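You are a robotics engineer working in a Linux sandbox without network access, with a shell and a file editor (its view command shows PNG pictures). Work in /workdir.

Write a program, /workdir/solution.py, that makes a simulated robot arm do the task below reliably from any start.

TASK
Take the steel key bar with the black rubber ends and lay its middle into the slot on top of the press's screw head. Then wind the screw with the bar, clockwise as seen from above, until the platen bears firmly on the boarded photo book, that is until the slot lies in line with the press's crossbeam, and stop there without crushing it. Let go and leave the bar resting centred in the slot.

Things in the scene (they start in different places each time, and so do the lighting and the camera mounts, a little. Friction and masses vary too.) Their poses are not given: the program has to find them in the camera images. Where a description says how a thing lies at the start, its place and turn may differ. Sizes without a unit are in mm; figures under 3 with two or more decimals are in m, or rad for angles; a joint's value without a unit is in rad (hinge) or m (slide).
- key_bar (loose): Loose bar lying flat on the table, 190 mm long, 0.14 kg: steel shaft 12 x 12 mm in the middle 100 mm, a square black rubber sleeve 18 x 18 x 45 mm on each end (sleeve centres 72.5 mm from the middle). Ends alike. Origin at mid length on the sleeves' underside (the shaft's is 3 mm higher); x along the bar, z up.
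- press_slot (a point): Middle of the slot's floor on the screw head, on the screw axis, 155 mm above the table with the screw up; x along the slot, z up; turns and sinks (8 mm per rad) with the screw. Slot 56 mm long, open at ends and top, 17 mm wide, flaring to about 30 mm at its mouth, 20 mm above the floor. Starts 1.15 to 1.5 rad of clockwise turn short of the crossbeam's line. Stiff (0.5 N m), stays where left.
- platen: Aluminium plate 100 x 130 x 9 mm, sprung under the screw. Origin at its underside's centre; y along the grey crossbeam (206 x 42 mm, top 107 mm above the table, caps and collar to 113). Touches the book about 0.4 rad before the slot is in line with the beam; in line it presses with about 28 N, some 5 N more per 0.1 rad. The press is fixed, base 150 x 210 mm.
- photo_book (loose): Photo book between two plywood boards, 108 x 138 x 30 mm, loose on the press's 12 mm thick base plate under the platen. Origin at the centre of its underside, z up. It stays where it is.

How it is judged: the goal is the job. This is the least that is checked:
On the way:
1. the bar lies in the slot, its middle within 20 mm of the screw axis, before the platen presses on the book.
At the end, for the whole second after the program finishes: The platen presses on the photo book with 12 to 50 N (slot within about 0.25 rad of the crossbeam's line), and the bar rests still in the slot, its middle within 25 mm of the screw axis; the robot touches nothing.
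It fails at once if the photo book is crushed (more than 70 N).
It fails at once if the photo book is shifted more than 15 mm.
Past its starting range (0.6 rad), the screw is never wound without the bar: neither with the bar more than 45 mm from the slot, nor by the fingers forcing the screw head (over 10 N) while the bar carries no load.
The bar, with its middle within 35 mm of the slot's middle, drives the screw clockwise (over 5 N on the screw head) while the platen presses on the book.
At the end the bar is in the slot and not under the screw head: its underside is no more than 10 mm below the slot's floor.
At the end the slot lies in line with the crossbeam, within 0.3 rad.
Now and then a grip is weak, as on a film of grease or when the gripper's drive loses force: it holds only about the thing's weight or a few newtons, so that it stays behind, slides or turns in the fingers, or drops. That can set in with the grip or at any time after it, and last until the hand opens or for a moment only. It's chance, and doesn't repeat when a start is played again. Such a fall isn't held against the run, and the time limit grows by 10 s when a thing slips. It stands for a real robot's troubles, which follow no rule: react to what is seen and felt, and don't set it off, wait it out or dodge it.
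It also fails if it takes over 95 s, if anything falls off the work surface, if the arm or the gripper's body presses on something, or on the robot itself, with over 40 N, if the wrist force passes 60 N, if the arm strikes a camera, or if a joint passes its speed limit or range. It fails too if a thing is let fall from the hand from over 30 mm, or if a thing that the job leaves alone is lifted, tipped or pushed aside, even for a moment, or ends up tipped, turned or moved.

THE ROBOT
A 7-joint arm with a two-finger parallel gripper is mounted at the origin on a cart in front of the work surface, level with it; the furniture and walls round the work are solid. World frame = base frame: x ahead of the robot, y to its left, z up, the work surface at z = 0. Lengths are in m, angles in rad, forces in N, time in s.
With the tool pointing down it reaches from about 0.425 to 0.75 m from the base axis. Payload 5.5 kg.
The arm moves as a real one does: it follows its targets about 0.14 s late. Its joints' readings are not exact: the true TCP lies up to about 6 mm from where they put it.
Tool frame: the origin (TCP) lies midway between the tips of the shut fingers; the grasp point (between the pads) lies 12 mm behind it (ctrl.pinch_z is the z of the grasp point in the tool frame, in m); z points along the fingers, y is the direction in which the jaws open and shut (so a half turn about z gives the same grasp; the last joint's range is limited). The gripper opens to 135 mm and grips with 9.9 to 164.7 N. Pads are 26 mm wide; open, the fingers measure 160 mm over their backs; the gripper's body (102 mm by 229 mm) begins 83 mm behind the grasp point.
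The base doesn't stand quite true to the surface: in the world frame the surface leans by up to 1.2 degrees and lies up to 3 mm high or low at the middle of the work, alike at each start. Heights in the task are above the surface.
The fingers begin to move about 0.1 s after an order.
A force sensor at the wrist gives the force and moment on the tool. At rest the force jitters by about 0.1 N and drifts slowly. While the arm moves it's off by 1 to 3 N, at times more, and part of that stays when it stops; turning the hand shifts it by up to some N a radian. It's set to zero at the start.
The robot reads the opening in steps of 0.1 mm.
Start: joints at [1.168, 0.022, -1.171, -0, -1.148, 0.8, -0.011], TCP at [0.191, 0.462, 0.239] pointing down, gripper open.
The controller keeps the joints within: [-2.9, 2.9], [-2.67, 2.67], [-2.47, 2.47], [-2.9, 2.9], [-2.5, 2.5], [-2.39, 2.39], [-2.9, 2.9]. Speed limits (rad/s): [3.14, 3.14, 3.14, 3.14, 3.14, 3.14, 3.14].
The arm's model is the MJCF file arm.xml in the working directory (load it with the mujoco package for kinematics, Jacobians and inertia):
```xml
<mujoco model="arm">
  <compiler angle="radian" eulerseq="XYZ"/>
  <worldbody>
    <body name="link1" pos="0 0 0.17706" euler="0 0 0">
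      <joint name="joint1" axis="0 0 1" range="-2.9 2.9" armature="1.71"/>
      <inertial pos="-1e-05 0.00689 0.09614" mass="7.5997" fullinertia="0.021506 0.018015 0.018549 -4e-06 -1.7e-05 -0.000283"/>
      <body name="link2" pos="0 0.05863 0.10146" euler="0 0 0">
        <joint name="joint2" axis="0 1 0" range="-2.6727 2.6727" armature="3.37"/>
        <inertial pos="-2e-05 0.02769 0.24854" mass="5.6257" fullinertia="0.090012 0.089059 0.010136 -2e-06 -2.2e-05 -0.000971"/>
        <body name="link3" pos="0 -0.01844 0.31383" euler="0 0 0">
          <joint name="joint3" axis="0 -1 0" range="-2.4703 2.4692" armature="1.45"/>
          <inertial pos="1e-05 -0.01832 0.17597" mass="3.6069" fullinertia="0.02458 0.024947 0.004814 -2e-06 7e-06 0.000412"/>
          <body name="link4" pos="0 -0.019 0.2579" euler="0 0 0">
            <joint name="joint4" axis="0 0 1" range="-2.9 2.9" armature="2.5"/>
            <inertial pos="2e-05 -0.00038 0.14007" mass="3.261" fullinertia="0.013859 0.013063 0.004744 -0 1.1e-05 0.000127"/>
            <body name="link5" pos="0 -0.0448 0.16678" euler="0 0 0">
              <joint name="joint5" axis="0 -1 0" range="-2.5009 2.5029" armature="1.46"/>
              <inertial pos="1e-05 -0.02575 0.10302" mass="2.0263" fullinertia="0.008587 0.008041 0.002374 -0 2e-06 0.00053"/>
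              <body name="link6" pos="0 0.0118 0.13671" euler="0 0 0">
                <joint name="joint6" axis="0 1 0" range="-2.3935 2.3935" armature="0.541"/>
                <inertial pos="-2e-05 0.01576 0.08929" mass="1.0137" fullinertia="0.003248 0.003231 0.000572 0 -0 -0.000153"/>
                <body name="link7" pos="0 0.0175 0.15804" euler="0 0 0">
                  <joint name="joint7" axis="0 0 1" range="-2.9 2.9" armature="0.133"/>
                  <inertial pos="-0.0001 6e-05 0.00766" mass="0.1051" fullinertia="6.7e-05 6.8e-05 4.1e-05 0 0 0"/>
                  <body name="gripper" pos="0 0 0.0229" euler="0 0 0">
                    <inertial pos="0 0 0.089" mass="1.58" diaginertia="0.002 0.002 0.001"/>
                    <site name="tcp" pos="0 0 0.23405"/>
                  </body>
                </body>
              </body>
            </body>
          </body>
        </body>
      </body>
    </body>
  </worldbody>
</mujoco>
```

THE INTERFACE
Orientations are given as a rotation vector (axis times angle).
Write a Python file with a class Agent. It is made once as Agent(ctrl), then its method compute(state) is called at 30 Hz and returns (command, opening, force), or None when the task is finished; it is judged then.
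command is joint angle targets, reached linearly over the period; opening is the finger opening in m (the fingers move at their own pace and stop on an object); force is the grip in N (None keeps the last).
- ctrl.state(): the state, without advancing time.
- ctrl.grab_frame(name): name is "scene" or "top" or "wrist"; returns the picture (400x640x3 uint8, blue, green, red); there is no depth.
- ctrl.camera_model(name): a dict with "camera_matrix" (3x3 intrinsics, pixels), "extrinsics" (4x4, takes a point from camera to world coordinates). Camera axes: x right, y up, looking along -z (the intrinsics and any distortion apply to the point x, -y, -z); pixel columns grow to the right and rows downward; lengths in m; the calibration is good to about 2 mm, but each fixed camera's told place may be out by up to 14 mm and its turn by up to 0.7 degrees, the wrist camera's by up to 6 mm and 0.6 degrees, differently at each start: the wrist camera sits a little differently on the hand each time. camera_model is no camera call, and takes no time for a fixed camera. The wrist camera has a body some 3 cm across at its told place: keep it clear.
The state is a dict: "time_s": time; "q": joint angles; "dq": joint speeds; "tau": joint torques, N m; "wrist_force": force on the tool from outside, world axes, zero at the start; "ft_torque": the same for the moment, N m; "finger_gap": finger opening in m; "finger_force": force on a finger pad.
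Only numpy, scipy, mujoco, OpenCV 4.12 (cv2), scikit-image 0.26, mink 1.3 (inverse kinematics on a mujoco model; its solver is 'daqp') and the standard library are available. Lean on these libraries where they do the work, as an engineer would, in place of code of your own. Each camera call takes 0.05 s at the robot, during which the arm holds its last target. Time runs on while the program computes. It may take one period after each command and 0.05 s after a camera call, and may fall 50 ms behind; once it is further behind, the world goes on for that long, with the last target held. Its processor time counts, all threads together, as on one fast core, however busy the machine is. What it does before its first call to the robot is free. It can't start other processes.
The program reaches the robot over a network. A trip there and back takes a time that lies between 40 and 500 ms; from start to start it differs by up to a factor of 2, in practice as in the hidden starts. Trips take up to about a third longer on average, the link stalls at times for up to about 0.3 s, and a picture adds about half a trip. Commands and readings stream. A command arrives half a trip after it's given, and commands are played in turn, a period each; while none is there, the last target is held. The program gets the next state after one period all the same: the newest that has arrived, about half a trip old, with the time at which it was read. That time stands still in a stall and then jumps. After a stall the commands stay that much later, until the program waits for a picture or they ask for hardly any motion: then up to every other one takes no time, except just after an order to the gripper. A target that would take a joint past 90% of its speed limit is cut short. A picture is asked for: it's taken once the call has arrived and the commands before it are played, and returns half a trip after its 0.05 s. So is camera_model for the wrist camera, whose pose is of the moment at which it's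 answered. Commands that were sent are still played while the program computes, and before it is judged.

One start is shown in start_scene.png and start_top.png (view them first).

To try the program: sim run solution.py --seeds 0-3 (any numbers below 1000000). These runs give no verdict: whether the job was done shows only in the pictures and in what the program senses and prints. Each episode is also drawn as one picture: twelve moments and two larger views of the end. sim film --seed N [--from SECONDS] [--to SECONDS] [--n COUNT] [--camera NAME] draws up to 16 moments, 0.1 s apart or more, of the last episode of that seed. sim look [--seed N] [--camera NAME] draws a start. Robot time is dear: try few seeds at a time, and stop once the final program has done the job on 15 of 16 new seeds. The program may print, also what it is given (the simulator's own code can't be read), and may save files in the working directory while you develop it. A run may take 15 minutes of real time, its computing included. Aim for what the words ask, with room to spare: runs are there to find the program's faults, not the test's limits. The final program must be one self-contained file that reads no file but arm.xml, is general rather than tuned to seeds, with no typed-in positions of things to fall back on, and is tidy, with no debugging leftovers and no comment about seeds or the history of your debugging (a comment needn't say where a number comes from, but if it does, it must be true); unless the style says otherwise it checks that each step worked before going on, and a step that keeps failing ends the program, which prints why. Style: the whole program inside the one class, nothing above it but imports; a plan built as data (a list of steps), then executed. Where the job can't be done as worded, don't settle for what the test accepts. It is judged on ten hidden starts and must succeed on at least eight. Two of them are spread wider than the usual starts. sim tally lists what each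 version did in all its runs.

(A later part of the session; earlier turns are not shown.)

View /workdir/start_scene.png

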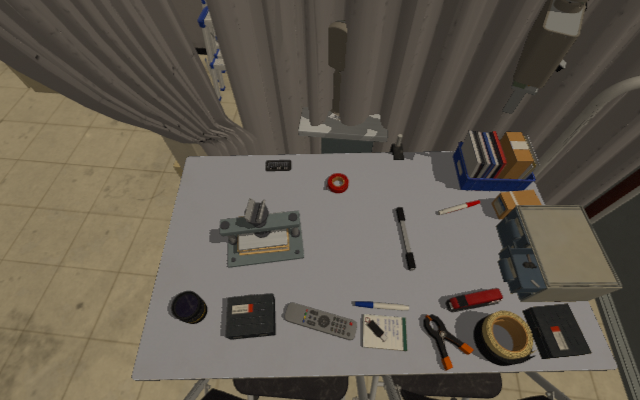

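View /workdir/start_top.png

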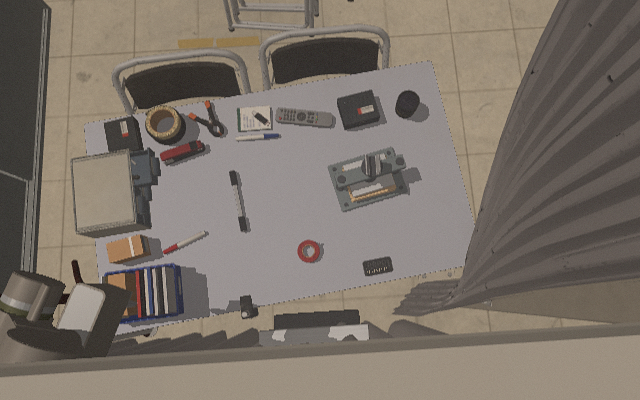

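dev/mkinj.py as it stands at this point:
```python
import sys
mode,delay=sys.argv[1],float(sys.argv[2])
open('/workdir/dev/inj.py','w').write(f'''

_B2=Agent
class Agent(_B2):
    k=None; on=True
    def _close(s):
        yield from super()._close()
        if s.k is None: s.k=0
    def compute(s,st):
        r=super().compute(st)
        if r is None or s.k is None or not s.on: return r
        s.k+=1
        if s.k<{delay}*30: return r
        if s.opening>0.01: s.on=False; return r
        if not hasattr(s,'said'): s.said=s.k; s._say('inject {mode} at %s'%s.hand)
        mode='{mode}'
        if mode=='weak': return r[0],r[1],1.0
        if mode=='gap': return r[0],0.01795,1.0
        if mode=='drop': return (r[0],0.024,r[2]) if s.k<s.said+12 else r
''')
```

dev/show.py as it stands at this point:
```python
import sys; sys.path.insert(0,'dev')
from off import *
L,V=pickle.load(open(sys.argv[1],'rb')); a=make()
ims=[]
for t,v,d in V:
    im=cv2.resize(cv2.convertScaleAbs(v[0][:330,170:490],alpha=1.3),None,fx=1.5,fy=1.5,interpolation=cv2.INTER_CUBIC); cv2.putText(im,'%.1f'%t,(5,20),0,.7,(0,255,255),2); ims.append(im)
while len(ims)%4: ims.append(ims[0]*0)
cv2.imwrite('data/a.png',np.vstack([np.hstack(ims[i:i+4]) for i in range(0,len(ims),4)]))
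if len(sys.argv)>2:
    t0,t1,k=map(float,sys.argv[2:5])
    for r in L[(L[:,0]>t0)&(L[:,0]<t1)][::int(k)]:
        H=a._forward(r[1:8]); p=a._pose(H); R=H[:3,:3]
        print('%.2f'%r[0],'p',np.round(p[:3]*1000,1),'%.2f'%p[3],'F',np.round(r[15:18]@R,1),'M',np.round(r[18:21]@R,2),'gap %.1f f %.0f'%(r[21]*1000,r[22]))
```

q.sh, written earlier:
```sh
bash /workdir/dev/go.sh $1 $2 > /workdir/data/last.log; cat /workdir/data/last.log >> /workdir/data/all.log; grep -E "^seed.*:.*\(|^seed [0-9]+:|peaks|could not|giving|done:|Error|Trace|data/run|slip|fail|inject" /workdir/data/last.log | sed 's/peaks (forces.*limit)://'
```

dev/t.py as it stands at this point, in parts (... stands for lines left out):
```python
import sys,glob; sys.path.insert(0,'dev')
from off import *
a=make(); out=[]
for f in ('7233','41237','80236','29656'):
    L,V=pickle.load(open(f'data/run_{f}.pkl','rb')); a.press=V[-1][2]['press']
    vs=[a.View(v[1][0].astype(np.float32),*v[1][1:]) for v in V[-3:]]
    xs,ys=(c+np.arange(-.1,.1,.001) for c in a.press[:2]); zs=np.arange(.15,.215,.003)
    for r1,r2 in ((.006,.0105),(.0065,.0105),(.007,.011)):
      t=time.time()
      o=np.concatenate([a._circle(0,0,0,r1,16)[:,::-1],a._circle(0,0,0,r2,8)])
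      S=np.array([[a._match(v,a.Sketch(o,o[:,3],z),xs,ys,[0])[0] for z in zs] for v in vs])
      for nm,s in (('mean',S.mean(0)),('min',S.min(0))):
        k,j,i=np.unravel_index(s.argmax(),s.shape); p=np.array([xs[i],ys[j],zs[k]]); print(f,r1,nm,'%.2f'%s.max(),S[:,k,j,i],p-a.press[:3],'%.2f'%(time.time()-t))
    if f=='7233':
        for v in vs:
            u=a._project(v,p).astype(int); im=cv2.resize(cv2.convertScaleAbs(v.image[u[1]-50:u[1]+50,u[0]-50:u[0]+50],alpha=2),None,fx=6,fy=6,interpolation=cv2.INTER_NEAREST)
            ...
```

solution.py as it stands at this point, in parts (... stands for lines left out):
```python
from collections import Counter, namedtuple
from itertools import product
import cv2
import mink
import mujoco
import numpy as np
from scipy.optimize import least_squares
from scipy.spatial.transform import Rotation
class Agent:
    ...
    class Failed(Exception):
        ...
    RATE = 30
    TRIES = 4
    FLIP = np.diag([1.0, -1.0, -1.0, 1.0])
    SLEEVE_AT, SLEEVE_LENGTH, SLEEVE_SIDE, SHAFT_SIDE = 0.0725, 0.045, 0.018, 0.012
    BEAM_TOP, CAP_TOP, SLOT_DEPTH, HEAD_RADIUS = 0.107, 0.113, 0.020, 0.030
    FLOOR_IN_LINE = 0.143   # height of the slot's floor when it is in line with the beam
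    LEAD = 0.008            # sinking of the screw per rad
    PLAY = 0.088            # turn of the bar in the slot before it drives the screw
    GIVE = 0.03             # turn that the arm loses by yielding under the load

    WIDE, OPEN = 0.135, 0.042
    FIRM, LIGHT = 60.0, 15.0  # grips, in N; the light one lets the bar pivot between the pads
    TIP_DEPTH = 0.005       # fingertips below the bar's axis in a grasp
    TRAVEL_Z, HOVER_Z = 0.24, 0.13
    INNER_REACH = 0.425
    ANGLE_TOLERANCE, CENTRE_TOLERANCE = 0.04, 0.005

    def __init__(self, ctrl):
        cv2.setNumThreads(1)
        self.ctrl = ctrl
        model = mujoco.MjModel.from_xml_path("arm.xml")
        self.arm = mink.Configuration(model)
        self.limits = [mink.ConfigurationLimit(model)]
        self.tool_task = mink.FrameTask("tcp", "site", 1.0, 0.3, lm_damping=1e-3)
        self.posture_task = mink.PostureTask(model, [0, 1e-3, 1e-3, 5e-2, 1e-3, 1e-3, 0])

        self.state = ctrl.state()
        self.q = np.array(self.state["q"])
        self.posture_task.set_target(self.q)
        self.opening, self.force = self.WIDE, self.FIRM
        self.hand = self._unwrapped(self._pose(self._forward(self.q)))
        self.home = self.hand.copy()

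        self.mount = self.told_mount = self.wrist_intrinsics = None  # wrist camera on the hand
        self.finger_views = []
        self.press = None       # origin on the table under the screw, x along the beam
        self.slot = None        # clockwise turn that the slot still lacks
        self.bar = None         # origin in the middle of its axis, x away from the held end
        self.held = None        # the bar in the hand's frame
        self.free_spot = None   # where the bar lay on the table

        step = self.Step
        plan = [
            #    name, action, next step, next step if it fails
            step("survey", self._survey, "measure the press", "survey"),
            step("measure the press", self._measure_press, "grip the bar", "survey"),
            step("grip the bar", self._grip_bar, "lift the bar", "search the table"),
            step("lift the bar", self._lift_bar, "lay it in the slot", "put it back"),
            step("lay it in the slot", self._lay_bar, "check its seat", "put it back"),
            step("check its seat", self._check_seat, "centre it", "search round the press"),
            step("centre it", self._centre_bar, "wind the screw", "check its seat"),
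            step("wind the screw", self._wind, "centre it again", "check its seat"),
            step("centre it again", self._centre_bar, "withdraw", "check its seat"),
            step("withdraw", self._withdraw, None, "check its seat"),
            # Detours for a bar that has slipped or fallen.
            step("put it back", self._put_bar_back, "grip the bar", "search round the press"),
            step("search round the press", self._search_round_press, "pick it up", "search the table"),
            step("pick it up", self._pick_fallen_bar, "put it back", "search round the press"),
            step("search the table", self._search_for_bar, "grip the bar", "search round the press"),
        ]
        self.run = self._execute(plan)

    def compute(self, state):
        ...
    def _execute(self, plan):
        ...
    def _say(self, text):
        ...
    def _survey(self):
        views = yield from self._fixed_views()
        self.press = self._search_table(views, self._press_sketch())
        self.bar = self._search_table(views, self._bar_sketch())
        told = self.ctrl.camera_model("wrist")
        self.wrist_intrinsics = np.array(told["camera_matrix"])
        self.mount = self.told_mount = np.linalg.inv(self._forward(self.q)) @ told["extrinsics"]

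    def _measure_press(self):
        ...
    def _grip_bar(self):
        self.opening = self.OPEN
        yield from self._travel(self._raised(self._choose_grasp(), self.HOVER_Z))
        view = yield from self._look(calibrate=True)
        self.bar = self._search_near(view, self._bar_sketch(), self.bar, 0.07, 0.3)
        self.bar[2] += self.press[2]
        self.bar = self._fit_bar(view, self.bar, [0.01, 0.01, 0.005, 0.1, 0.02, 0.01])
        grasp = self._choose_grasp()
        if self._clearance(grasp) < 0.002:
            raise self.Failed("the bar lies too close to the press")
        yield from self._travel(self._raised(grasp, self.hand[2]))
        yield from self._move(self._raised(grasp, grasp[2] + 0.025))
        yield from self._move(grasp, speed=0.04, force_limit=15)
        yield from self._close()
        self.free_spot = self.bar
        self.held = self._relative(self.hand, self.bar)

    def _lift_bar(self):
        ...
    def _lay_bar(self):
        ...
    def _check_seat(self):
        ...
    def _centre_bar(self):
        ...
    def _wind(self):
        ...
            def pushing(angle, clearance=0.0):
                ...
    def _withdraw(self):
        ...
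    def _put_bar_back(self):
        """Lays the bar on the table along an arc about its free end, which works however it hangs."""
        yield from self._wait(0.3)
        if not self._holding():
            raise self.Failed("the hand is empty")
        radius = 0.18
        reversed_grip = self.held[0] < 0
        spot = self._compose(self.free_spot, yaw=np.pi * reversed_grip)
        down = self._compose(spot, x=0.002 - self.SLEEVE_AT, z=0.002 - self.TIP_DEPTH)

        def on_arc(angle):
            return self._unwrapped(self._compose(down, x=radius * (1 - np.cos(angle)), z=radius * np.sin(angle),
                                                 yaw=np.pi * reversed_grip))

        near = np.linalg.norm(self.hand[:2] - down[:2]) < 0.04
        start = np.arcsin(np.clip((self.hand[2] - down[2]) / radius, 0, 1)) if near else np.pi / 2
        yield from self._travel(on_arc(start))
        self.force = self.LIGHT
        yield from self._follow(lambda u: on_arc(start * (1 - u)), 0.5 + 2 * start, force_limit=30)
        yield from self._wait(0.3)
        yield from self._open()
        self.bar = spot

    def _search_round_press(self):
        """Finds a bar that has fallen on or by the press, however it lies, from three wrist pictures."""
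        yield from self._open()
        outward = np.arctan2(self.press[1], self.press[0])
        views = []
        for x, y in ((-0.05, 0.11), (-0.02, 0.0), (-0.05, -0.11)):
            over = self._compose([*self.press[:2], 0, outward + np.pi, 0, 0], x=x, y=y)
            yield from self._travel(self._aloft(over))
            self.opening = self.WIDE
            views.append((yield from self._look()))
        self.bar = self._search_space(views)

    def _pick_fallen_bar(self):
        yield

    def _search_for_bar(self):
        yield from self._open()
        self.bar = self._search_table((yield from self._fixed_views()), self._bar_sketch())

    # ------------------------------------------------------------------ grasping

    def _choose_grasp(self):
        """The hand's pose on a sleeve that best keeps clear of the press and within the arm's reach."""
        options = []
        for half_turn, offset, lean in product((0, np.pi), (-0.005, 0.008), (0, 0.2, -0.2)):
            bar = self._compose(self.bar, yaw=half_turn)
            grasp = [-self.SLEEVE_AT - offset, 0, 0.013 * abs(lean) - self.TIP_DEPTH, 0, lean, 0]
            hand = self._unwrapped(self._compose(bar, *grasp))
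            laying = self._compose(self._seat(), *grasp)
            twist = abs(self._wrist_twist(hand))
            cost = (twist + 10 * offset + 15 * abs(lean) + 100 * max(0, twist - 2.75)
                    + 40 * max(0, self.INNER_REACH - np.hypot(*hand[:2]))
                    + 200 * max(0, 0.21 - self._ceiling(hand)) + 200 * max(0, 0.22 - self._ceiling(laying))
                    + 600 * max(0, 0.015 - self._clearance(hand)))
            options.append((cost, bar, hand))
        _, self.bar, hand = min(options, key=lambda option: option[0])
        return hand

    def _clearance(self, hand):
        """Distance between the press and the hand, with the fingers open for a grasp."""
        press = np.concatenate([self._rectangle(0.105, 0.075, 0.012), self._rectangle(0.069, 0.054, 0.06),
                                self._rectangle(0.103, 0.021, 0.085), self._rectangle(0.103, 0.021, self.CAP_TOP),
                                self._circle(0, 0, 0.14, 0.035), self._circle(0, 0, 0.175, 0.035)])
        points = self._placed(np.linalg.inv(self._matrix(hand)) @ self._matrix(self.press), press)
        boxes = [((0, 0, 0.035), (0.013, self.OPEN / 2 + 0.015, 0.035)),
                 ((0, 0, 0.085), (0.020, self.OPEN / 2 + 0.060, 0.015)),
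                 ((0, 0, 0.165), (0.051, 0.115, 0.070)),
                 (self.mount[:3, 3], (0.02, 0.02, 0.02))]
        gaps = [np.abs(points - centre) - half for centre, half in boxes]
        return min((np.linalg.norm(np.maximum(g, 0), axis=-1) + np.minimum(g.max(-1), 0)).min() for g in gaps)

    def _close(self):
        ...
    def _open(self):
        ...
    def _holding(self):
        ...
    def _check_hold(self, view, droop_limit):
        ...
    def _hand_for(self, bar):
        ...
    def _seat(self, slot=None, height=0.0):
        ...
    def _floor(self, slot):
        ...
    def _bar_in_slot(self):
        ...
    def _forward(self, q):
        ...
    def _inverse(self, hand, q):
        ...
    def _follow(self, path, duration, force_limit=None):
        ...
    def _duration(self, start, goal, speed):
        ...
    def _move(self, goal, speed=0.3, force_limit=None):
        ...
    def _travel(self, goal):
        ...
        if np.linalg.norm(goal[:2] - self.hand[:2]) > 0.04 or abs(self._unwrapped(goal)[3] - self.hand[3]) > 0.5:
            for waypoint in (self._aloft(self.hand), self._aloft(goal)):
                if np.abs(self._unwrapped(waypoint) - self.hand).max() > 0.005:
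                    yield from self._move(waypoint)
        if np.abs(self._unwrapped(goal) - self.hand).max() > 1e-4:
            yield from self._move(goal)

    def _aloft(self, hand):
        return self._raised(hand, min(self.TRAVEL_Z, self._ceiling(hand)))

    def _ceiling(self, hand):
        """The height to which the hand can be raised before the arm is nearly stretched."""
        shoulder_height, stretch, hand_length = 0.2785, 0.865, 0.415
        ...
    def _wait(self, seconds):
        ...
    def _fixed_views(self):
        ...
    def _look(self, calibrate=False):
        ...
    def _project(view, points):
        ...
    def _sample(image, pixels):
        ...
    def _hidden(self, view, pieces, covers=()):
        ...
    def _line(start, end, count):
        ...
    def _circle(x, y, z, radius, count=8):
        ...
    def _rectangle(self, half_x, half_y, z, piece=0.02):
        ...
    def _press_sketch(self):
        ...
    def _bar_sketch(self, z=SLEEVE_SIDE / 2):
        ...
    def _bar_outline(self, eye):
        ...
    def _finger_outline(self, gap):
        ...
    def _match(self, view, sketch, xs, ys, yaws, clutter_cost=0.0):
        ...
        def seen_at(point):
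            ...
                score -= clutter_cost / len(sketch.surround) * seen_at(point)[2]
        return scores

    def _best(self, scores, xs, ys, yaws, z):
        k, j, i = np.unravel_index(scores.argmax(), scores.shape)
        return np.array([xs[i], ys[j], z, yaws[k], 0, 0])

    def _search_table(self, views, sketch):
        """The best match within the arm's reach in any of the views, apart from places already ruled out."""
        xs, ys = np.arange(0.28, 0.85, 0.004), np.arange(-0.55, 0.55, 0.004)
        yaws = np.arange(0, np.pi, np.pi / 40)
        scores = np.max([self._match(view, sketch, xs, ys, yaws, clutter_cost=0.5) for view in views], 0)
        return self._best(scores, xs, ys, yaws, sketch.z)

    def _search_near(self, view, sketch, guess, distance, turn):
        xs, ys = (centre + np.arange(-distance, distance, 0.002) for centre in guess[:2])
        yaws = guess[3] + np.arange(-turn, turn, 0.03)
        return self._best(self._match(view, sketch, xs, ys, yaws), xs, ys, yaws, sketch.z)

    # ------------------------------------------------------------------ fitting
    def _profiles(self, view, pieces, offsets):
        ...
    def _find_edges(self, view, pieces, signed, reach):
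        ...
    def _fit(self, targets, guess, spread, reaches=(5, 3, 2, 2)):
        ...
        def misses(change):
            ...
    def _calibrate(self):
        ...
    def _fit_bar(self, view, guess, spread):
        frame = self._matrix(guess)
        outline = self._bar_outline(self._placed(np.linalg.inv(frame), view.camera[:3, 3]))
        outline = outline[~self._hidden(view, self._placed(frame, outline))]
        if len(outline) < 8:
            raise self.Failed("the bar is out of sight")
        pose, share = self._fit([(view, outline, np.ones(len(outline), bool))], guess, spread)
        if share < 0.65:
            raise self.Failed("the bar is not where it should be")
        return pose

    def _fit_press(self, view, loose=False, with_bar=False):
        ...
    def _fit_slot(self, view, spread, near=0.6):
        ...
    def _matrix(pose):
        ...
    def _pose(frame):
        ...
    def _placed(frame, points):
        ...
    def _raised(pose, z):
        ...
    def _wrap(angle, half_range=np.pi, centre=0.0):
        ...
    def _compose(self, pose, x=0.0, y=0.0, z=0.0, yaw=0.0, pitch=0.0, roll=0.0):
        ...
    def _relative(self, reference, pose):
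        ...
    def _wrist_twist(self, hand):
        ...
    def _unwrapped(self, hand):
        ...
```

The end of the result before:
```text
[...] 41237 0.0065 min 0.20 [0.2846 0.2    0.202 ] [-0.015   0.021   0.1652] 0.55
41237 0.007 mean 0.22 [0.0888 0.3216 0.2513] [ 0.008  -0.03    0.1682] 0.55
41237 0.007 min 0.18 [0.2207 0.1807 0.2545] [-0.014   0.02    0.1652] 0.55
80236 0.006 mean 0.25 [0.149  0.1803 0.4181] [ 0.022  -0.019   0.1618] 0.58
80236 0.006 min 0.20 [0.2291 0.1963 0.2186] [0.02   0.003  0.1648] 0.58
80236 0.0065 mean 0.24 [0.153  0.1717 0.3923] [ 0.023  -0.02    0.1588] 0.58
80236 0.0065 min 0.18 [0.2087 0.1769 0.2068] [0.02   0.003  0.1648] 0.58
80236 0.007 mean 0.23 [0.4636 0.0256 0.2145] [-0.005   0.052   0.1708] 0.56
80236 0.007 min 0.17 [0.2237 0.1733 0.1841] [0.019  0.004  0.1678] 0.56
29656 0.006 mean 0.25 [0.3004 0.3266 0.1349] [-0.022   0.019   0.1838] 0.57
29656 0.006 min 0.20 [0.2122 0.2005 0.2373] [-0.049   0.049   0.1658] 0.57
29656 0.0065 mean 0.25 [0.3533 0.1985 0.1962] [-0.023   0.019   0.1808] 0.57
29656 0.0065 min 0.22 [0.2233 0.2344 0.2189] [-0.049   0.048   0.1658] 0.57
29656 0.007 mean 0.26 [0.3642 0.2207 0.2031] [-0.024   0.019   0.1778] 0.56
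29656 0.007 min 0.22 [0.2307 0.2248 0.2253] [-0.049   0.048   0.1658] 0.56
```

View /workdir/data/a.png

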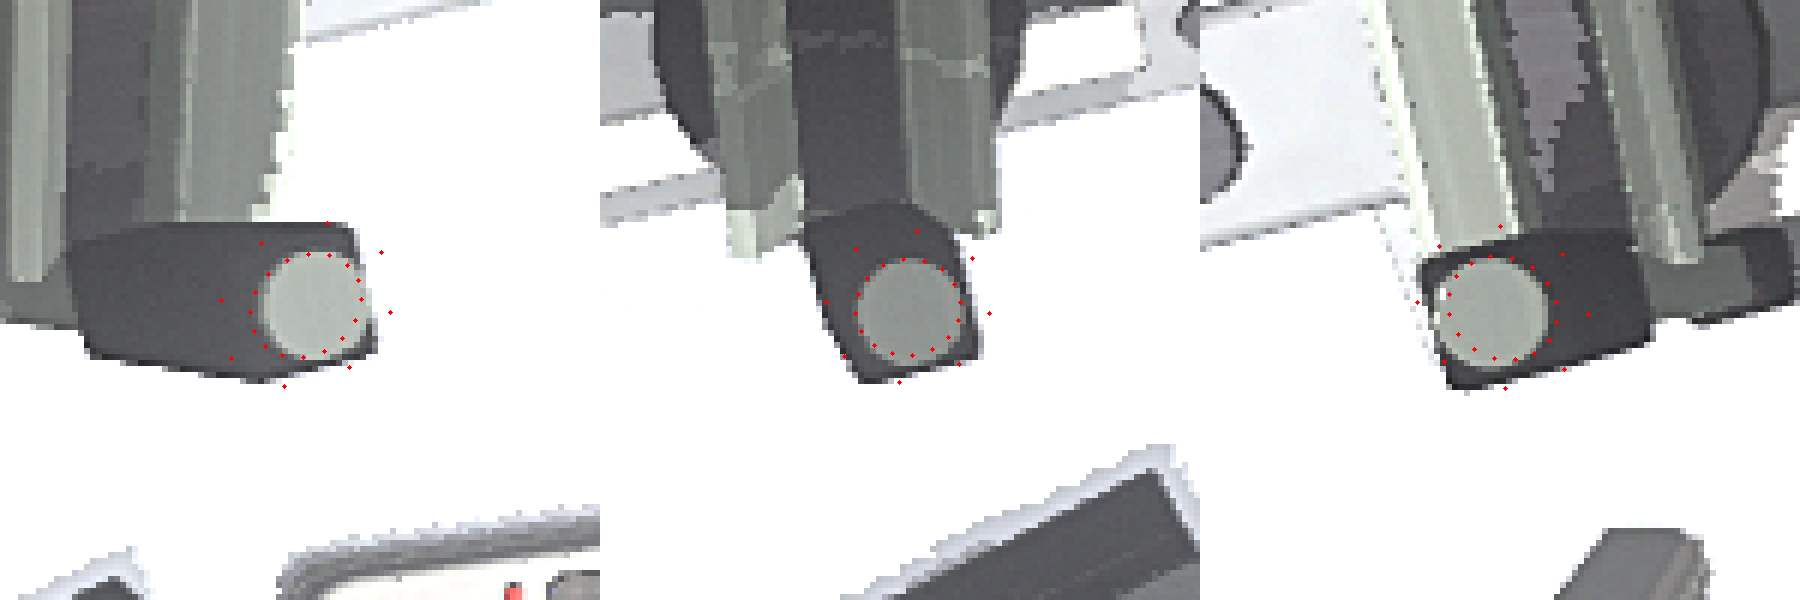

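```bash
cd /workdir; sed -i 's/((.006,.0105),(.0065,.0105),(.007,.011))/((.0068,0),(.0075,0),(.008,0))/; s/o=np.concatenate(\[a._circle(0,0,0,r1,16)\[:,::-1\],a._circle(0,0,0,r2,8)\])/o=a._circle(0,0,0,r1,16)[:,::-1]/; s/np.arange(.15,.215,.003)/np.arange(.15,.25,.003)/' dev/t.py; python dev/t.py | grep mean
```

```text
7233 0.0068 mean 0.57 [0.3853 0.6253 0.6844] [0.023  0.001  0.2094] 0.80
7233 0.0075 mean 0.57 [0.3853 0.6253 0.6844] [0.023  0.001  0.2094] 0.87
7233 0.008 mean 0.33 [0.0976 0.2031 0.6948] [ 0.031  -0.019   0.1674] 0.81
41237 0.0068 mean 0.33 [0.1164 0.499  0.3672] [ 0.007  -0.031   0.1712] 0.82
41237 0.0075 mean 0.33 [0.1164 0.499  0.3672] [ 0.007  -0.031   0.1712] 0.82
41237 0.008 mean 0.31 [0.1051 0.4176 0.4118] [ 0.007  -0.032   0.1712] 0.85
80236 0.0068 mean 0.33 [0.1816 0.4335 0.3858] [0.094  0.056  0.2518] 0.79
80236 0.0075 mean 0.33 [0.1816 0.4335 0.3858] [0.094  0.056  0.2518] 0.80
80236 0.008 mean 0.30 [0.2347 0.2283 0.4496] [0.099  0.056  0.2488] 0.80
29656 0.0068 mean 0.41 [0.5757 0.353  0.3141] [-0.024   0.019   0.1778] 0.81
29656 0.0075 mean 0.41 [0.5757 0.353  0.3141] [-0.024   0.019   0.1778] 0.79
29656 0.008 mean 0.36 [0.569  0.2861 0.2256] [-0.023   0.019   0.1778] 0.81
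```

```bash
cd /workdir; python - <<'E'
s=open('solution.py').read()
def rep(a,b,new):
    global s
    i=s.index(a); j=s.index(b,i); s=s[:i]+new+s[j:]
def sub(a,b):
    global s
    assert a in s,a; s=s.replace(a,b)
rep('            # Detours','        ]\n','''            # Detours for a bar that has slipped or fallen.
            step("put it back", self._put_bar_back, "grip the bar", "pick it off the press"),
            step("pick it off the press", self._pick_standing_bar, "put it back", "search the table"),
            step("search the table", self._search_for_bar, "grip the bar", "pick it off the press"),
''')
sub('"centre it", "search round the press")','"centre it", "pick it off the press")')
rep('    def _search_round_press','    # ------------------------------------------------------------------ grasping','''    def _pick_standing_bar(self):
        """Grips the top of a bar that has fallen on its end and leans on the screw head."""
        yield from self._open()
        outward = np.arctan2(self.press[1], self.press[0])
        views = []
        for side in (0.06, -0.06):
            yield from self._travel(self._aloft(self._compose([*self.press[:2], 0, outward + np.pi, 0, 0], -0.05, side)))
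            views.append((yield from self._look()))
        top = self._search_end_face(views)
        away = np.arctan2(top[1] - self.press[1], top[0] - self.press[0])
        options = []
        for way, turn, depth, shift in product((1, -1), (0, 0.4, -0.4), (0.022, 0.012), (0.002, 0.008)):
            hand = self._compose([*top, away + turn, 0, 0], x=shift, z=-depth, yaw=np.pi * (way < 0))
            cost = (abs(turn) - 0.2 * way - 100 * depth + 50 * shift + self._twist_cost(hand)
                    + 2000 * max(0, 0.003 - self._clearance(hand)))
            options.append((cost, way, hand))
        _, way, grasp = min(options, key=lambda option: option[0])
        if self._clearance(grasp) < 0:
            raise self.Failed("there is no room for the fingers")
        yield from self._travel(self._aloft(grasp))
        yield from self._move(grasp, speed=0.04, force_limit=12)
        yield from self._close()
        self.held = np.array([way * self.SLEEVE_AT, 0, 0, 0, 0, 0])  # only the side of its free end is known

    def _search_for_bar(self):
        """Finds the bar on the table again, favouring what has changed since the survey."""
        yield from self._open()
        scores = self._match_table((yield from self._fixed_views()), self._bar_sketch())
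        scores += np.maximum(0, scores - self.first_bar_scores)
        if scores.max() < 0.6:
            raise self.Failed("the bar is not to be seen")
        self.bar = self._best(scores, *self.TABLE_GRID, self.SLEEVE_SIDE / 2)

''')
sub('''        self.press = self._search_table(views, self._press_sketch())
        self.bar = self._search_table(views, self._bar_sketch())
''','''        self.press = self._best(self._match_table(views, self._press_sketch()), *self.TABLE_GRID, 0.0)
        self.first_bar_scores = self._match_table(views, self._bar_sketch())
        self.bar = self._best(self.first_bar_scores, *self.TABLE_GRID, self.SLEEVE_SIDE / 2)
''')
rep('    def _search_table','    def _search_near','''    def _match_table(self, views, sketch):
        return np.max([self._match(view, sketch, *self.TABLE_GRID, clutter_cost=0.5) for view in views], 0)

    def _search_end_face(self, views):
        """The point around the screw head at which the views show a steel end in its black rim."""
        outline = np.concatenate([self._circle(0, 0, 0, 0.007, 16)[:, ::-1], self._circle(0, 0, 0, 0.011)])
        xs, ys = (centre + np.arange(-0.09, 0.09, 0.001) for centre in self.press[:2])
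        heights = self.press[2] + np.arange(0.16, 0.235, 0.002)
        scores = np.array([np.mean([self._match(view, self.Sketch(outline, outline[:, 3], z), xs, ys, [0])[0]
                                    for view in views], 0) for z in heights])
        if scores.max() < 0.38:
            raise self.Failed("no bar stands there")
        k, j, i = np.unravel_index(scores.argmax(), scores.shape)
        return np.array([xs[i], ys[j], heights[k]])

''')
sub('    INNER_REACH = 0.425\n','    INNER_REACH = 0.425\n    TABLE_GRID = np.arange(0.28, 0.85, 0.004), np.arange(-0.55, 0.55, 0.004), np.arange(0, np.pi, np.pi / 40)\n')
sub('        self.finger_views = []\n','        self.finger_views = []\n        self.first_bar_scores = None\n')
sub('''            twist = abs(self._wrist_twist(hand))
            cost = (twist + 10 * offset + 15 * abs(lean) + 100 * max(0, twist - 2.75)
''','''            cost = (abs(self._wrist_twist(hand)) + self._twist_cost(hand) + 10 * offset + 15 * abs(lean)
''')
sub('    def _clearance(self, hand):','''    def _twist_cost(self, hand):
        return 300 * max(0, abs(self._wrist_twist(hand)) - 2.75)

    def _clearance(self, hand):''')
rep('        press = np.concatenate([self._rectangle(0.105','        points = self._placed(np.linalg.inv','''        floor = self._floor(self.slot)
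        walls = self._placed(self._matrix([0, 0, floor + self.SLOT_DEPTH, self.slot, 0, 0]), self._rectangle(0.028, 0.021, 0))
        press = np.concatenate([self._rectangle(0.105, 0.075, 0.012), self._rectangle(0.069, 0.054, 0.06),
                                self._rectangle(0.103, 0.021, 0.085), self._rectangle(0.103, 0.021, self.CAP_TOP),
                                self._circle(0, 0, floor, self.HEAD_RADIUS), walls])
''')
sub('''        near = np.linalg.norm(self.hand[:2] - down[:2]) < 0.04
        start = np.arcsin(np.clip((self.hand[2] - down[2]) / radius, 0, 1)) if near else np.pi / 2
        yield from self._travel(on_arc(start))
''','''        if np.linalg.norm(self.hand[:2] - down[:2]) < 0.04 and abs(self.hand[3] - on_arc(0)[3]) < 0.5:
            start = np.arcsin(np.clip((self.hand[2] - down[2]) / radius, 0, 1))
        else:
            start = np.pi / 2
            yield from self._go_round_beam(on_arc(start))
        yield from self._travel(on_arc(start))
''')
sub('    def _aloft(self, hand):','''    def _go_round_beam(self, goal):
        """Takes a bar that may hang from the fingers away from the press and past the beam's end."""
        along, across = self._relative(self.press, self.hand)[:2]
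        if abs(along) < 0.13:
            across = np.copysign(max(abs(across), 0.07), across)
            for along in (along, np.copysign(0.15, self._relative(self.press, goal)[0])):
                yield from self._travel(self._aloft(self.hand))
                yield from self._travel(self._aloft(np.r_[self._compose(self.press, along, across)[:3], self.hand[3:]]))

    def _aloft(self, hand):''')
sub("[0.01, 0.01, 0.005, 0.1, 0.02, 0.01]","[0.01, 0.01, 0.005, 0.1, 0.04, 0.01]")
sub("if share < 0.65:","if share < 0.7:")
open('solution.py','w').write(s)
E
for x in "3.3 16" "4.0 17" "2.6 20" "3.3 21"; do set -- $x; python dev/mkinj.py drop $1; bash dev/q.sh $2 dev/inj.py; done
```

```text
seed 16: ran (78.64 s, 2.35 s of it while the program computed)
   {'wrist_N': 31.43, 'joint_speed': 0.69}
    [ 16.4 s] inject drop at [ 0.6263 -0.1958  0.24    2.9328  0.0098  0.0116]
    [ 21.9 s] could not check its seat: the bar is not where it should be
    [ 40.2 s] could not put it back: the hand met resistance
    [ 46.0 s] could not pick it off the press: no bar stands there
    [ 77.0 s] done: slot +0.019 rad from the beam's line, bar -2.5 mm from the screw axis
    data/run_15286.pkl
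seed 17: ran (37.98 s, 1.05 s of it while the program computed)
   {'wrist_N': 9.38, 'joint_speed': 0.41}
    [ 18.6 s] inject drop at [ 0.5531 -0.2775  0.2111  2.975  -0.0058  0.0113]
    [ 36.4 s] done: slot +0.017 rad from the beam's line, bar -4.0 mm from the screw axis
    data/run_35385.pkl
seed 20: ran (70.04 s, 2.02 s of it while the program computed)
   {'wrist_N': 8.85, 'joint_speed': 0.44}
    [ 14.9 s] inject drop at [ 0.5335 -0.1621  0.24    2.923  -0.0052  0.0071]
    [ 16.5 s] could not lay it in the slot: the bar has dropped
    [ 16.8 s] could not put it back: the hand is empty
    [ 20.8 s] could not pick it off the press: no bar stands there
    [ 59.4 s] could not wind the screw: the slot stays -0.11 rad from the beam's line
    [ 68.5 s] done: slot +0.013 rad from the beam's line, bar -1.8 mm from the screw axis
    data/run_19223.pkl
seed 21: ran (36.96 s, 1.65 s of it while the program computed)
   {'wrist_N': 3.12, 'joint_speed': 0.45}
    [ 14.9 s] inject drop at [ 0.5774 -0.1942  0.24    2.5204 -0.0025  0.0102]
    [ 19.8 s] could not check its seat: the bar is not seated in the slot
    [ 24.3 s] could not pick it off the press: no bar stands there
    [ 32.3 s] could not grip the bar: the pose is out of the arm's reach
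    [ 32.8 s] could not search the table: the pose is out of the arm's reach
    [ 33.3 s] could not pick it off the press: the pose is out of the arm's reach
    [ 33.8 s] could not search the table: the pose is out of the arm's reach
    [ 34.3 s] could not pick it off the press: the pose is out of the arm's reach
    [ 34.8 s] could not search the table: the pose is out of the arm's reach
    [ 35.3 s] could not pick it off the press: the pose is out of the arm's reach
    [ 35.3 s] giving up after 4 tries
    data/run_44183.pkl
```

```bash
cd /workdir; awk '/^seed 20: ran/{c++} c==2' data/all.log | sed -n '20,140p' | cut -c1-130; python dev/show.py data/run_15286.pkl 35 41 5; cp data/a.png data/b.png; python dev/show.py data/run_19223.pkl; sim film --seed 16 --from 27 --to 43 --n 16;
```

View /workdir/data/a.png

```text
    [ 13.0 s] lay it in the slot
    [ 14.9 s] inject drop at [ 0.5335 -0.1621  0.24    2.923  -0.0052  0.0071]
    [ 16.5 s] could not lay it in the slot: the bar has dropped
    [ 16.5 s] put it back
    [ 16.8 s] could not put it back: the hand is empty
    [ 16.8 s] pick it off the press
    [ 20.8 s] could not pick it off the press: no bar stands there
    [ 20.8 s] search the table
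       search 1.32 [ 0.62   -0.294   0.009   2.8274]
    [ 24.6 s] grip the bar
       search 0.78 [ 0.616  -0.284   0.009   2.8574]
       fit n=24 1.00 [ 0.6163 -0.2838  0.0102  2.8441 -0.0049  0.0017]
    [ 33.2 s] lift the bar
       fit n=9 1.00 [ 0.618  -0.2847  0.0342  2.8454 -0.018   0.0021]
       held [ 0.0658 -0.0001  0.0041  0.0015 -0.0136 -0.0006] droop -0.014
    [ 34.8 s] lay it in the slot
       fit n=10 1.00 [ 0.4172 -0.2712  0.2443  2.9765 -0.0176  0.008 ]
       held [ 0.0659 -0.0002  0.0041  0.0024 -0.0152 -0.0006] droop -0.015
       fit n=79 0.95 [ 0.4153 -0.2748 -0.0002  1.5777  0.0125  0.0034]
       fit n=10 1.00 [ 0.416  -0.2729  0.1611  2.9755 -0.0327  0.0128]
       held [ 0.0656 -0.0003  0.0049  0.0036 -0.0317 -0.0001] droop -0.032
    [ 40.9 s] check its seat
       search 0.69 [ 0.4178 -0.2728  0.16    2.9749]
       fit n=17 0.94 [ 0.416  -0.273   0.1603  2.9711 -0.0121  0.0024]
       fit n=76 0.96 [ 0.4161 -0.2735 -0.0006  1.5803  0.0121  0.0042]
       slot 1.393
    [ 41.9 s] seat [ 0.0005  0.0015  0.0007 -0.0018 -0.0102 -0.0102]
    [ 41.9 s] centre it
    [ 41.9 s] wind the screw
       search 0.72 [ 0.4167 -0.2737  0.1482  1.5203]
       fit n=17 1.00 [ 0.4176 -0.2726  0.1485  1.523   0.0012  0.0004]
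       fit n=57 0.95 [ 0.4175 -0.2713 -0.0006  1.5817  0.0076  0.0008]
       slot 0.071
    [ 49.1 s] seat [-0.0024  0.0002 -0.0005 -0.13   -0.0065 -0.    ]
       search 0.71 [ 0.4176 -0.2762  0.1476  1.4504]
       fit n=17 1.00 [ 0.4176 -0.2737  0.1487  1.4569  0.0007 -0.    ]
       fit n=58 0.98 [ 0.4179 -0.2716 -0.0004  1.582   0.0061  0.0003]
       slot -0.091
    [ 52.3 s] seat [-0.0031  0.0001  0.0008 -0.034  -0.0054  0.0004]
       search 0.73 [ 0.4179 -0.2766  0.149   1.6918]
       fit n=17 1.00 [ 0.4172 -0.275   0.1492  1.691   0.0001  0.    ]
       fit n=61 0.93 [ 0.4165 -0.2722 -0.0004  1.5807  0.0073  0.0028]
       slot 0.040
    [ 55.9 s] seat [-0.004  -0.0002  0.0003  0.07   -0.0069 -0.0036]
       search 0.72 [ 0.4169 -0.2771  0.1482  1.5   ]
       fit n=17 1.00 [ 0.4175 -0.2756  0.1483  1.4949  0.0017  0.0004]
       fit n=60 0.95 [ 0.4177 -0.2716 -0.0006  1.5814  0.0066  0.0008]
       slot -0.109
    [ 59.4 s] seat [-0.005  -0.0002  0.0008  0.022  -0.005   0.0001]
    [ 59.4 s] could not wind the screw: the slot stays -0.11 rad from the beam's line
    [ 59.4 s] check its seat
       search 0.72 [ 0.4178 -0.2786  0.1475  1.5029]
       fit n=17 1.00 [ 0.417  -0.276   0.1487  1.494   0.0016  0.0002]
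       fit n=59 0.97 [ 0.4173 -0.2719 -0.0005  1.5808  0.0067  0.0005]
       slot -0.109
    [ 60.5 s] seat [-0.0051 -0.0002  0.001   0.022  -0.0051  0.0002]
    [ 60.5 s] centre it
       search 0.72 [ 0.4173 -0.2749  0.1476  1.502 ]
       fit n=17 1.00 [ 0.4173 -0.2725  0.1486  1.4906  0.0009  0.0001]
       fit n=58 0.97 [ 0.4172 -0.2721 -0.0006  1.5807  0.0059  0.0005]
       slot -0.104
    [ 63.4 s] seat [-0.0013 -0.0001  0.001   0.014  -0.0051  0.0001]
    [ 63.4 s] wind the screw
       search 0.71 [ 0.4173 -0.2752  0.1486  1.6707]
       fit n=17 1.00 [ 0.417  -0.2727  0.1491  1.6644  0.0003  0.    ]
       fit n=61 0.93 [ 0.4166 -0.2723 -0.0004  1.5797  0.0063  0.0021]
       slot 0.015
    [ 66.8 s] seat [-0.0013 -0.      0.0004  0.07   -0.0058 -0.0026]
    [ 66.8 s] centre it again
    [ 66.8 s] withdraw
       search 0.72 [ 0.4169 -0.2733  0.1487  1.6544]
       fit n=21 1.00 [ 0.4175 -0.2724  0.1494  1.6629  0.0143 -0.    ]
       fit n=66 0.94 [ 0.4172 -0.272  -0.0002  1.5796  0.0089 -0.0001]
       slot 0.013
    [ 68.5 s] seat [-0.0018 -0.0003  0.0005  0.07    0.0054 -0.0006]
    [ 68.5 s] done: slot +0.013 rad from the beam's line, bar -1.8 mm from the screw axis
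    data/run_19223.pkl
seed 20 drawn, picture: /workdir/pics/film_28_20.png
1 run
seed 21: ran (36.96 s, 1.65 s of it while the program computed)
  peaks (forces smoothed over 0.04 s; joint_speed as a share of its limit): {'wrist_N': 3.12, 'joint_speed': 0.45}
  printed:
    [  0.0 s] survey
       search 0.36 [ 0.536  -0.142   0.      1.3352]
       search 0.81 [0.536 0.13  0.009 2.906]
    [  0.0 s] measure the press
       fit n=28 1.00 [ 0.1005  0.0168  0.1933 -0.0003  0.0082 -0.0013]
       search 0.58 [ 0.522  -0.156   0.      1.3552]
       fit n=86 1.00 [ 0.5214 -0.1566 -0.0016  1.366   0.0082  0.0066]
       slot 1.157
       fit n=88 1.00 [ 0.5214 -0.1566 -0.0015  1.3662  0.0083  0.0064]
    [  5.5 s] grip the bar
       fit n=28 0.95 [ 0.1002  0.0174  0.1929  0.0008  0.0079 -0.0039]
       search 0.87 [0.538 0.126 0.009 2.906]
       fit n=24 1.00 [ 0.5387  0.1248  0.007   2.9015 -0.0146 -0.0011]
    [ 11.0 s] lift the bar
       fit n=9 1.00 [ 0.539   0.1246  0.0308  2.9048 -0.025  -0.002 ]
       held [ 0.0671  0.0005  0.004   0.0029 -0.0103 -0.0005] droop -0.010
    [ 12.4 s] lay it in the slot
    [ 14.9 s] inject drop at [ 0.5774 -0.1942  0.24    2.5204 -0.0025  0.0102]
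       fit n=12 0.92 [ 0.5228 -0.155   0.2439  2.5249 -0.0049  0.0086]
       held [ 0.0671  0.0003  0.0037  0.004  -0.0023 -0.0012] droop -0.002
       fit n=80 1.00 [ 0.5215 -0.1565 -0.0013  1.3648  0.0084  0.0051]
    [ 18.8 s] check its seat
       search 0.41 [ 0.4826 -0.1174  0.1569  2.4019]
       fit n=12 0.75 [ 0.4822 -0.1245  0.1408  2.5239 -0.0053 -0.001 ]
       fit n=78 1.00 [ 0.5214 -0.1565 -0.0015  1.3654  0.0086  0.0045]
       slot 1.152
    [ 19.8 s] seat [ 0.0506 -0.0016 -0.0158  0.0061 -0.0046 -0.0107]
    [ 19.8 s] could not check its seat: the bar is not seated in the slot
    [ 19.8 s] pick it off the press
    [ 24.3 s] could not pick it off the press: no bar stands there
    [ 24.3 s] search the table
       search 1.56 [ 0.568  -0.294   0.009   0.5498]
    [ 28.0 s] grip the bar
    [ 32.3 s] could not grip the bar: the pose is out of the arm's reach
    [ 32.3 s] search the table
    [ 32.8 s] could not search the table: the pose is out of the arm's reach
    [ 32.8 s] pick it off the press
    [ 33.3 s] could not pick it off the press: the pose is out of the arm's reach
    [ 33.3 s] search the table
35.05 p [640.7 -40.3 239.7] -0.84 F [ 0.9 -0.7 -1.7] M [ 0.01 -0.03  0.01] gap 20.3 f 59
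35.21 p [636.7 -34.9 239.9] -0.91 F [-0.3  0.1 -1.6] M [-0.01 -0.03 -0.01] gap 20.3 f 59
35.37 p [631.3 -27.6 240. ] -1.00 F [ 1.8  0.1 -1.8] M [ 0.   -0.06  0.01] gap 20.3 f 59
35.55 p [622.2 -15.1 239.9] -1.16 F [ 2.3 -0.8  0.7] M [-0.   -0.04  0.  ] gap 20.3 f 59
35.72 p [609.6   2.4 240. ] -1.38 F [-0.3  0.3 -0.3] M [ 0.02 -0.02 -0.  ] gap 20.3 f 59
35.88 p [594.4  23.4 240.1] -1.64 F [ 0.3  0.6 -0.1] M [ 0.01 -0.    0.01] gap 20.3 f 59
36.05 p [577.4  46.9 240.2] -1.93 F [-1.8 -0.3 -0.6] M [-0.02  0.01  0.01] gap 20.3 f 59
36.22 p [559.4  71.8 240.2] -2.24 F [ 1.  -1.5 -1.5] M [-0.01 -0.   -0.  ] gap 20.3 f 59
36.38 p [542.1  95.7 240.3] -2.54 F [-2.2 -1.1 -2.4] M [-0.03 -0.02  0.02] gap 20.3 f 59
36.55 p [523.5 121.3 240.3] -2.86 F [ 2.5 -2.4 -0.9] M [-0.05 -0.04  0.02] gap 20.3 f 59
36.69 p [509.6 140.5 240.3] -3.10 F [ 1.4 -0.5 -1.4] M [-0.06 -0.04  0.02] gap 20.3 f 59
36.89 p [492.5 163.9 240.4] 2.90 F [ 2.1  0.8 -3.8] M [-0.06 -0.07  0.01] gap 20.3 f 59
37.04 p [482.3 177.8 240.4] 2.72 F [ 2.9 -1.1 -1.2] M [-0.06 -0.09  0.  ] gap 20.3 f 59
37.23 p [473.5 189.9 240.4] 2.57 F [ 2.   0.1 -0.8] M [-0.05 -0.09  0.02] gap 20.3 f 59
37.39 p [469.3 195.6 240.4] 2.50 F [ 0.9 -0.8 -1.9] M [-0.03 -0.08  0.02] gap 20.3 f 59
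37.55 p [468.5 197.  236.4] 2.48 F [ 1.  -0.3 -0.1] M [-0.03 -0.06  0.01] gap 20.3 f 59
37.69 p [467.7 196.9 219.9] 2.48 F [ 2.7 -1.4  0.7] M [-0.05 -0.04  0.02] gap 20.3 f 59
37.88 p [464.9 195.8 191.8] 2.48 F [ 0.8  0.9 -2.5] M [ 0.04 -0.07  0.01] gap 20.3 f 59
38.06 p [467.  196.7 183. ] 2.48 F [ 1.  -0.1 -2. ] M [-0.03 -0.03  0.02] gap 21.2 f 15
38.20 p [468.3 197.2 183. ] 2.48 F [ 1.1  0.4 -1.7] M [-0.03 -0.03  0.02] gap 21.2 f 15
38.37 p [470.4 195.9 183.2] 2.48 F [ 2.6 -0.  -1.4] M [-0.01 -0.09  0.03] gap 21.2 f 15
38.53 p [477.1 190.6 181.9] 2.48 F [ 1.5  0.2 -1.6] M [-0.01 -0.05  0.03] gap 21.2 f 15
38.72 p [487.3 184.  181. ] 2.48 F [ 1.4  0.5 -2. ] M [-0.01 -0.06  0.02] gap 21.2 f 15
38.88 p [495.8 176.  179.1] 2.48 F [ 2.1 -0.1 -2.5] M [-0.03 -0.06  0.02] gap 21.2 f 15
39.01 p [503.6 169.6 176.9] 2.48 F [ 0.6  0.1 -0.7] M [-0.02 -0.06  0.03] gap 21.2 f 15
39.22 p [518.4 157.9 171. ] 2.48 F [ 2.6  0.4 -2. ] M [-0.01 -0.07  0.02] gap 21.2 f 15
39.38 p [532.6 148.1 165.6] 2.48 F [-1.8 -0.1 17.8] M [0.32 0.51 0.06] gap 21.3 f 16
39.55 p [547.4 138.  159. ] 2.48 F [-7.5 -0.3 30. ] M [-0.1   2.03  0.13] gap 20.9 f 16
39.73 p [559.4 125.9 147.6] 2.48 F [-10.9   1.1  24.7] M [0.41 2.65 0.2 ] gap 18.6 f 15
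39.84 p [568.7 118.9 138.5] 2.48 F [-13.8   0.6  25.6] M [0.36 3.41 0.19] gap 18.5 f 15
40.04 p [583.2 108.1 121.2] 2.48 F [-18.4  -0.2  22.5] M [0.48 4.21 0.26] gap 18.6 f 15
40.22 p [591.2 100.6 105.3] 2.48 F [-7.4  1.4  9.2] M [0.74 1.58 0.27] gap 18.5 f 15
40.39 p [595.   96.7  92.2] 2.48 F [-2.   1.5  2.2] M [0.44 0.45 0.19] gap 18.0 f 15
40.56 p [589.2 100.7  96.5] 2.48 F [-1.8 -1.8 -3.4] M [-0.06  0.3  -0.01] gap 17.9 f 15
40.68 p [579.8 111.9 114.4] 2.48 F [-0.7 -2.6 -3.2] M [-0.09  0.11  0.02] gap 17.9 f 15
40.88 p [556.4 129.  143.6] 2.48 F [ 0.8 -2.  -1.2] M [ 0.01 -0.08  0.02] gap 17.9 f 15
picture: /workdir/pics/part_1_16.png
```

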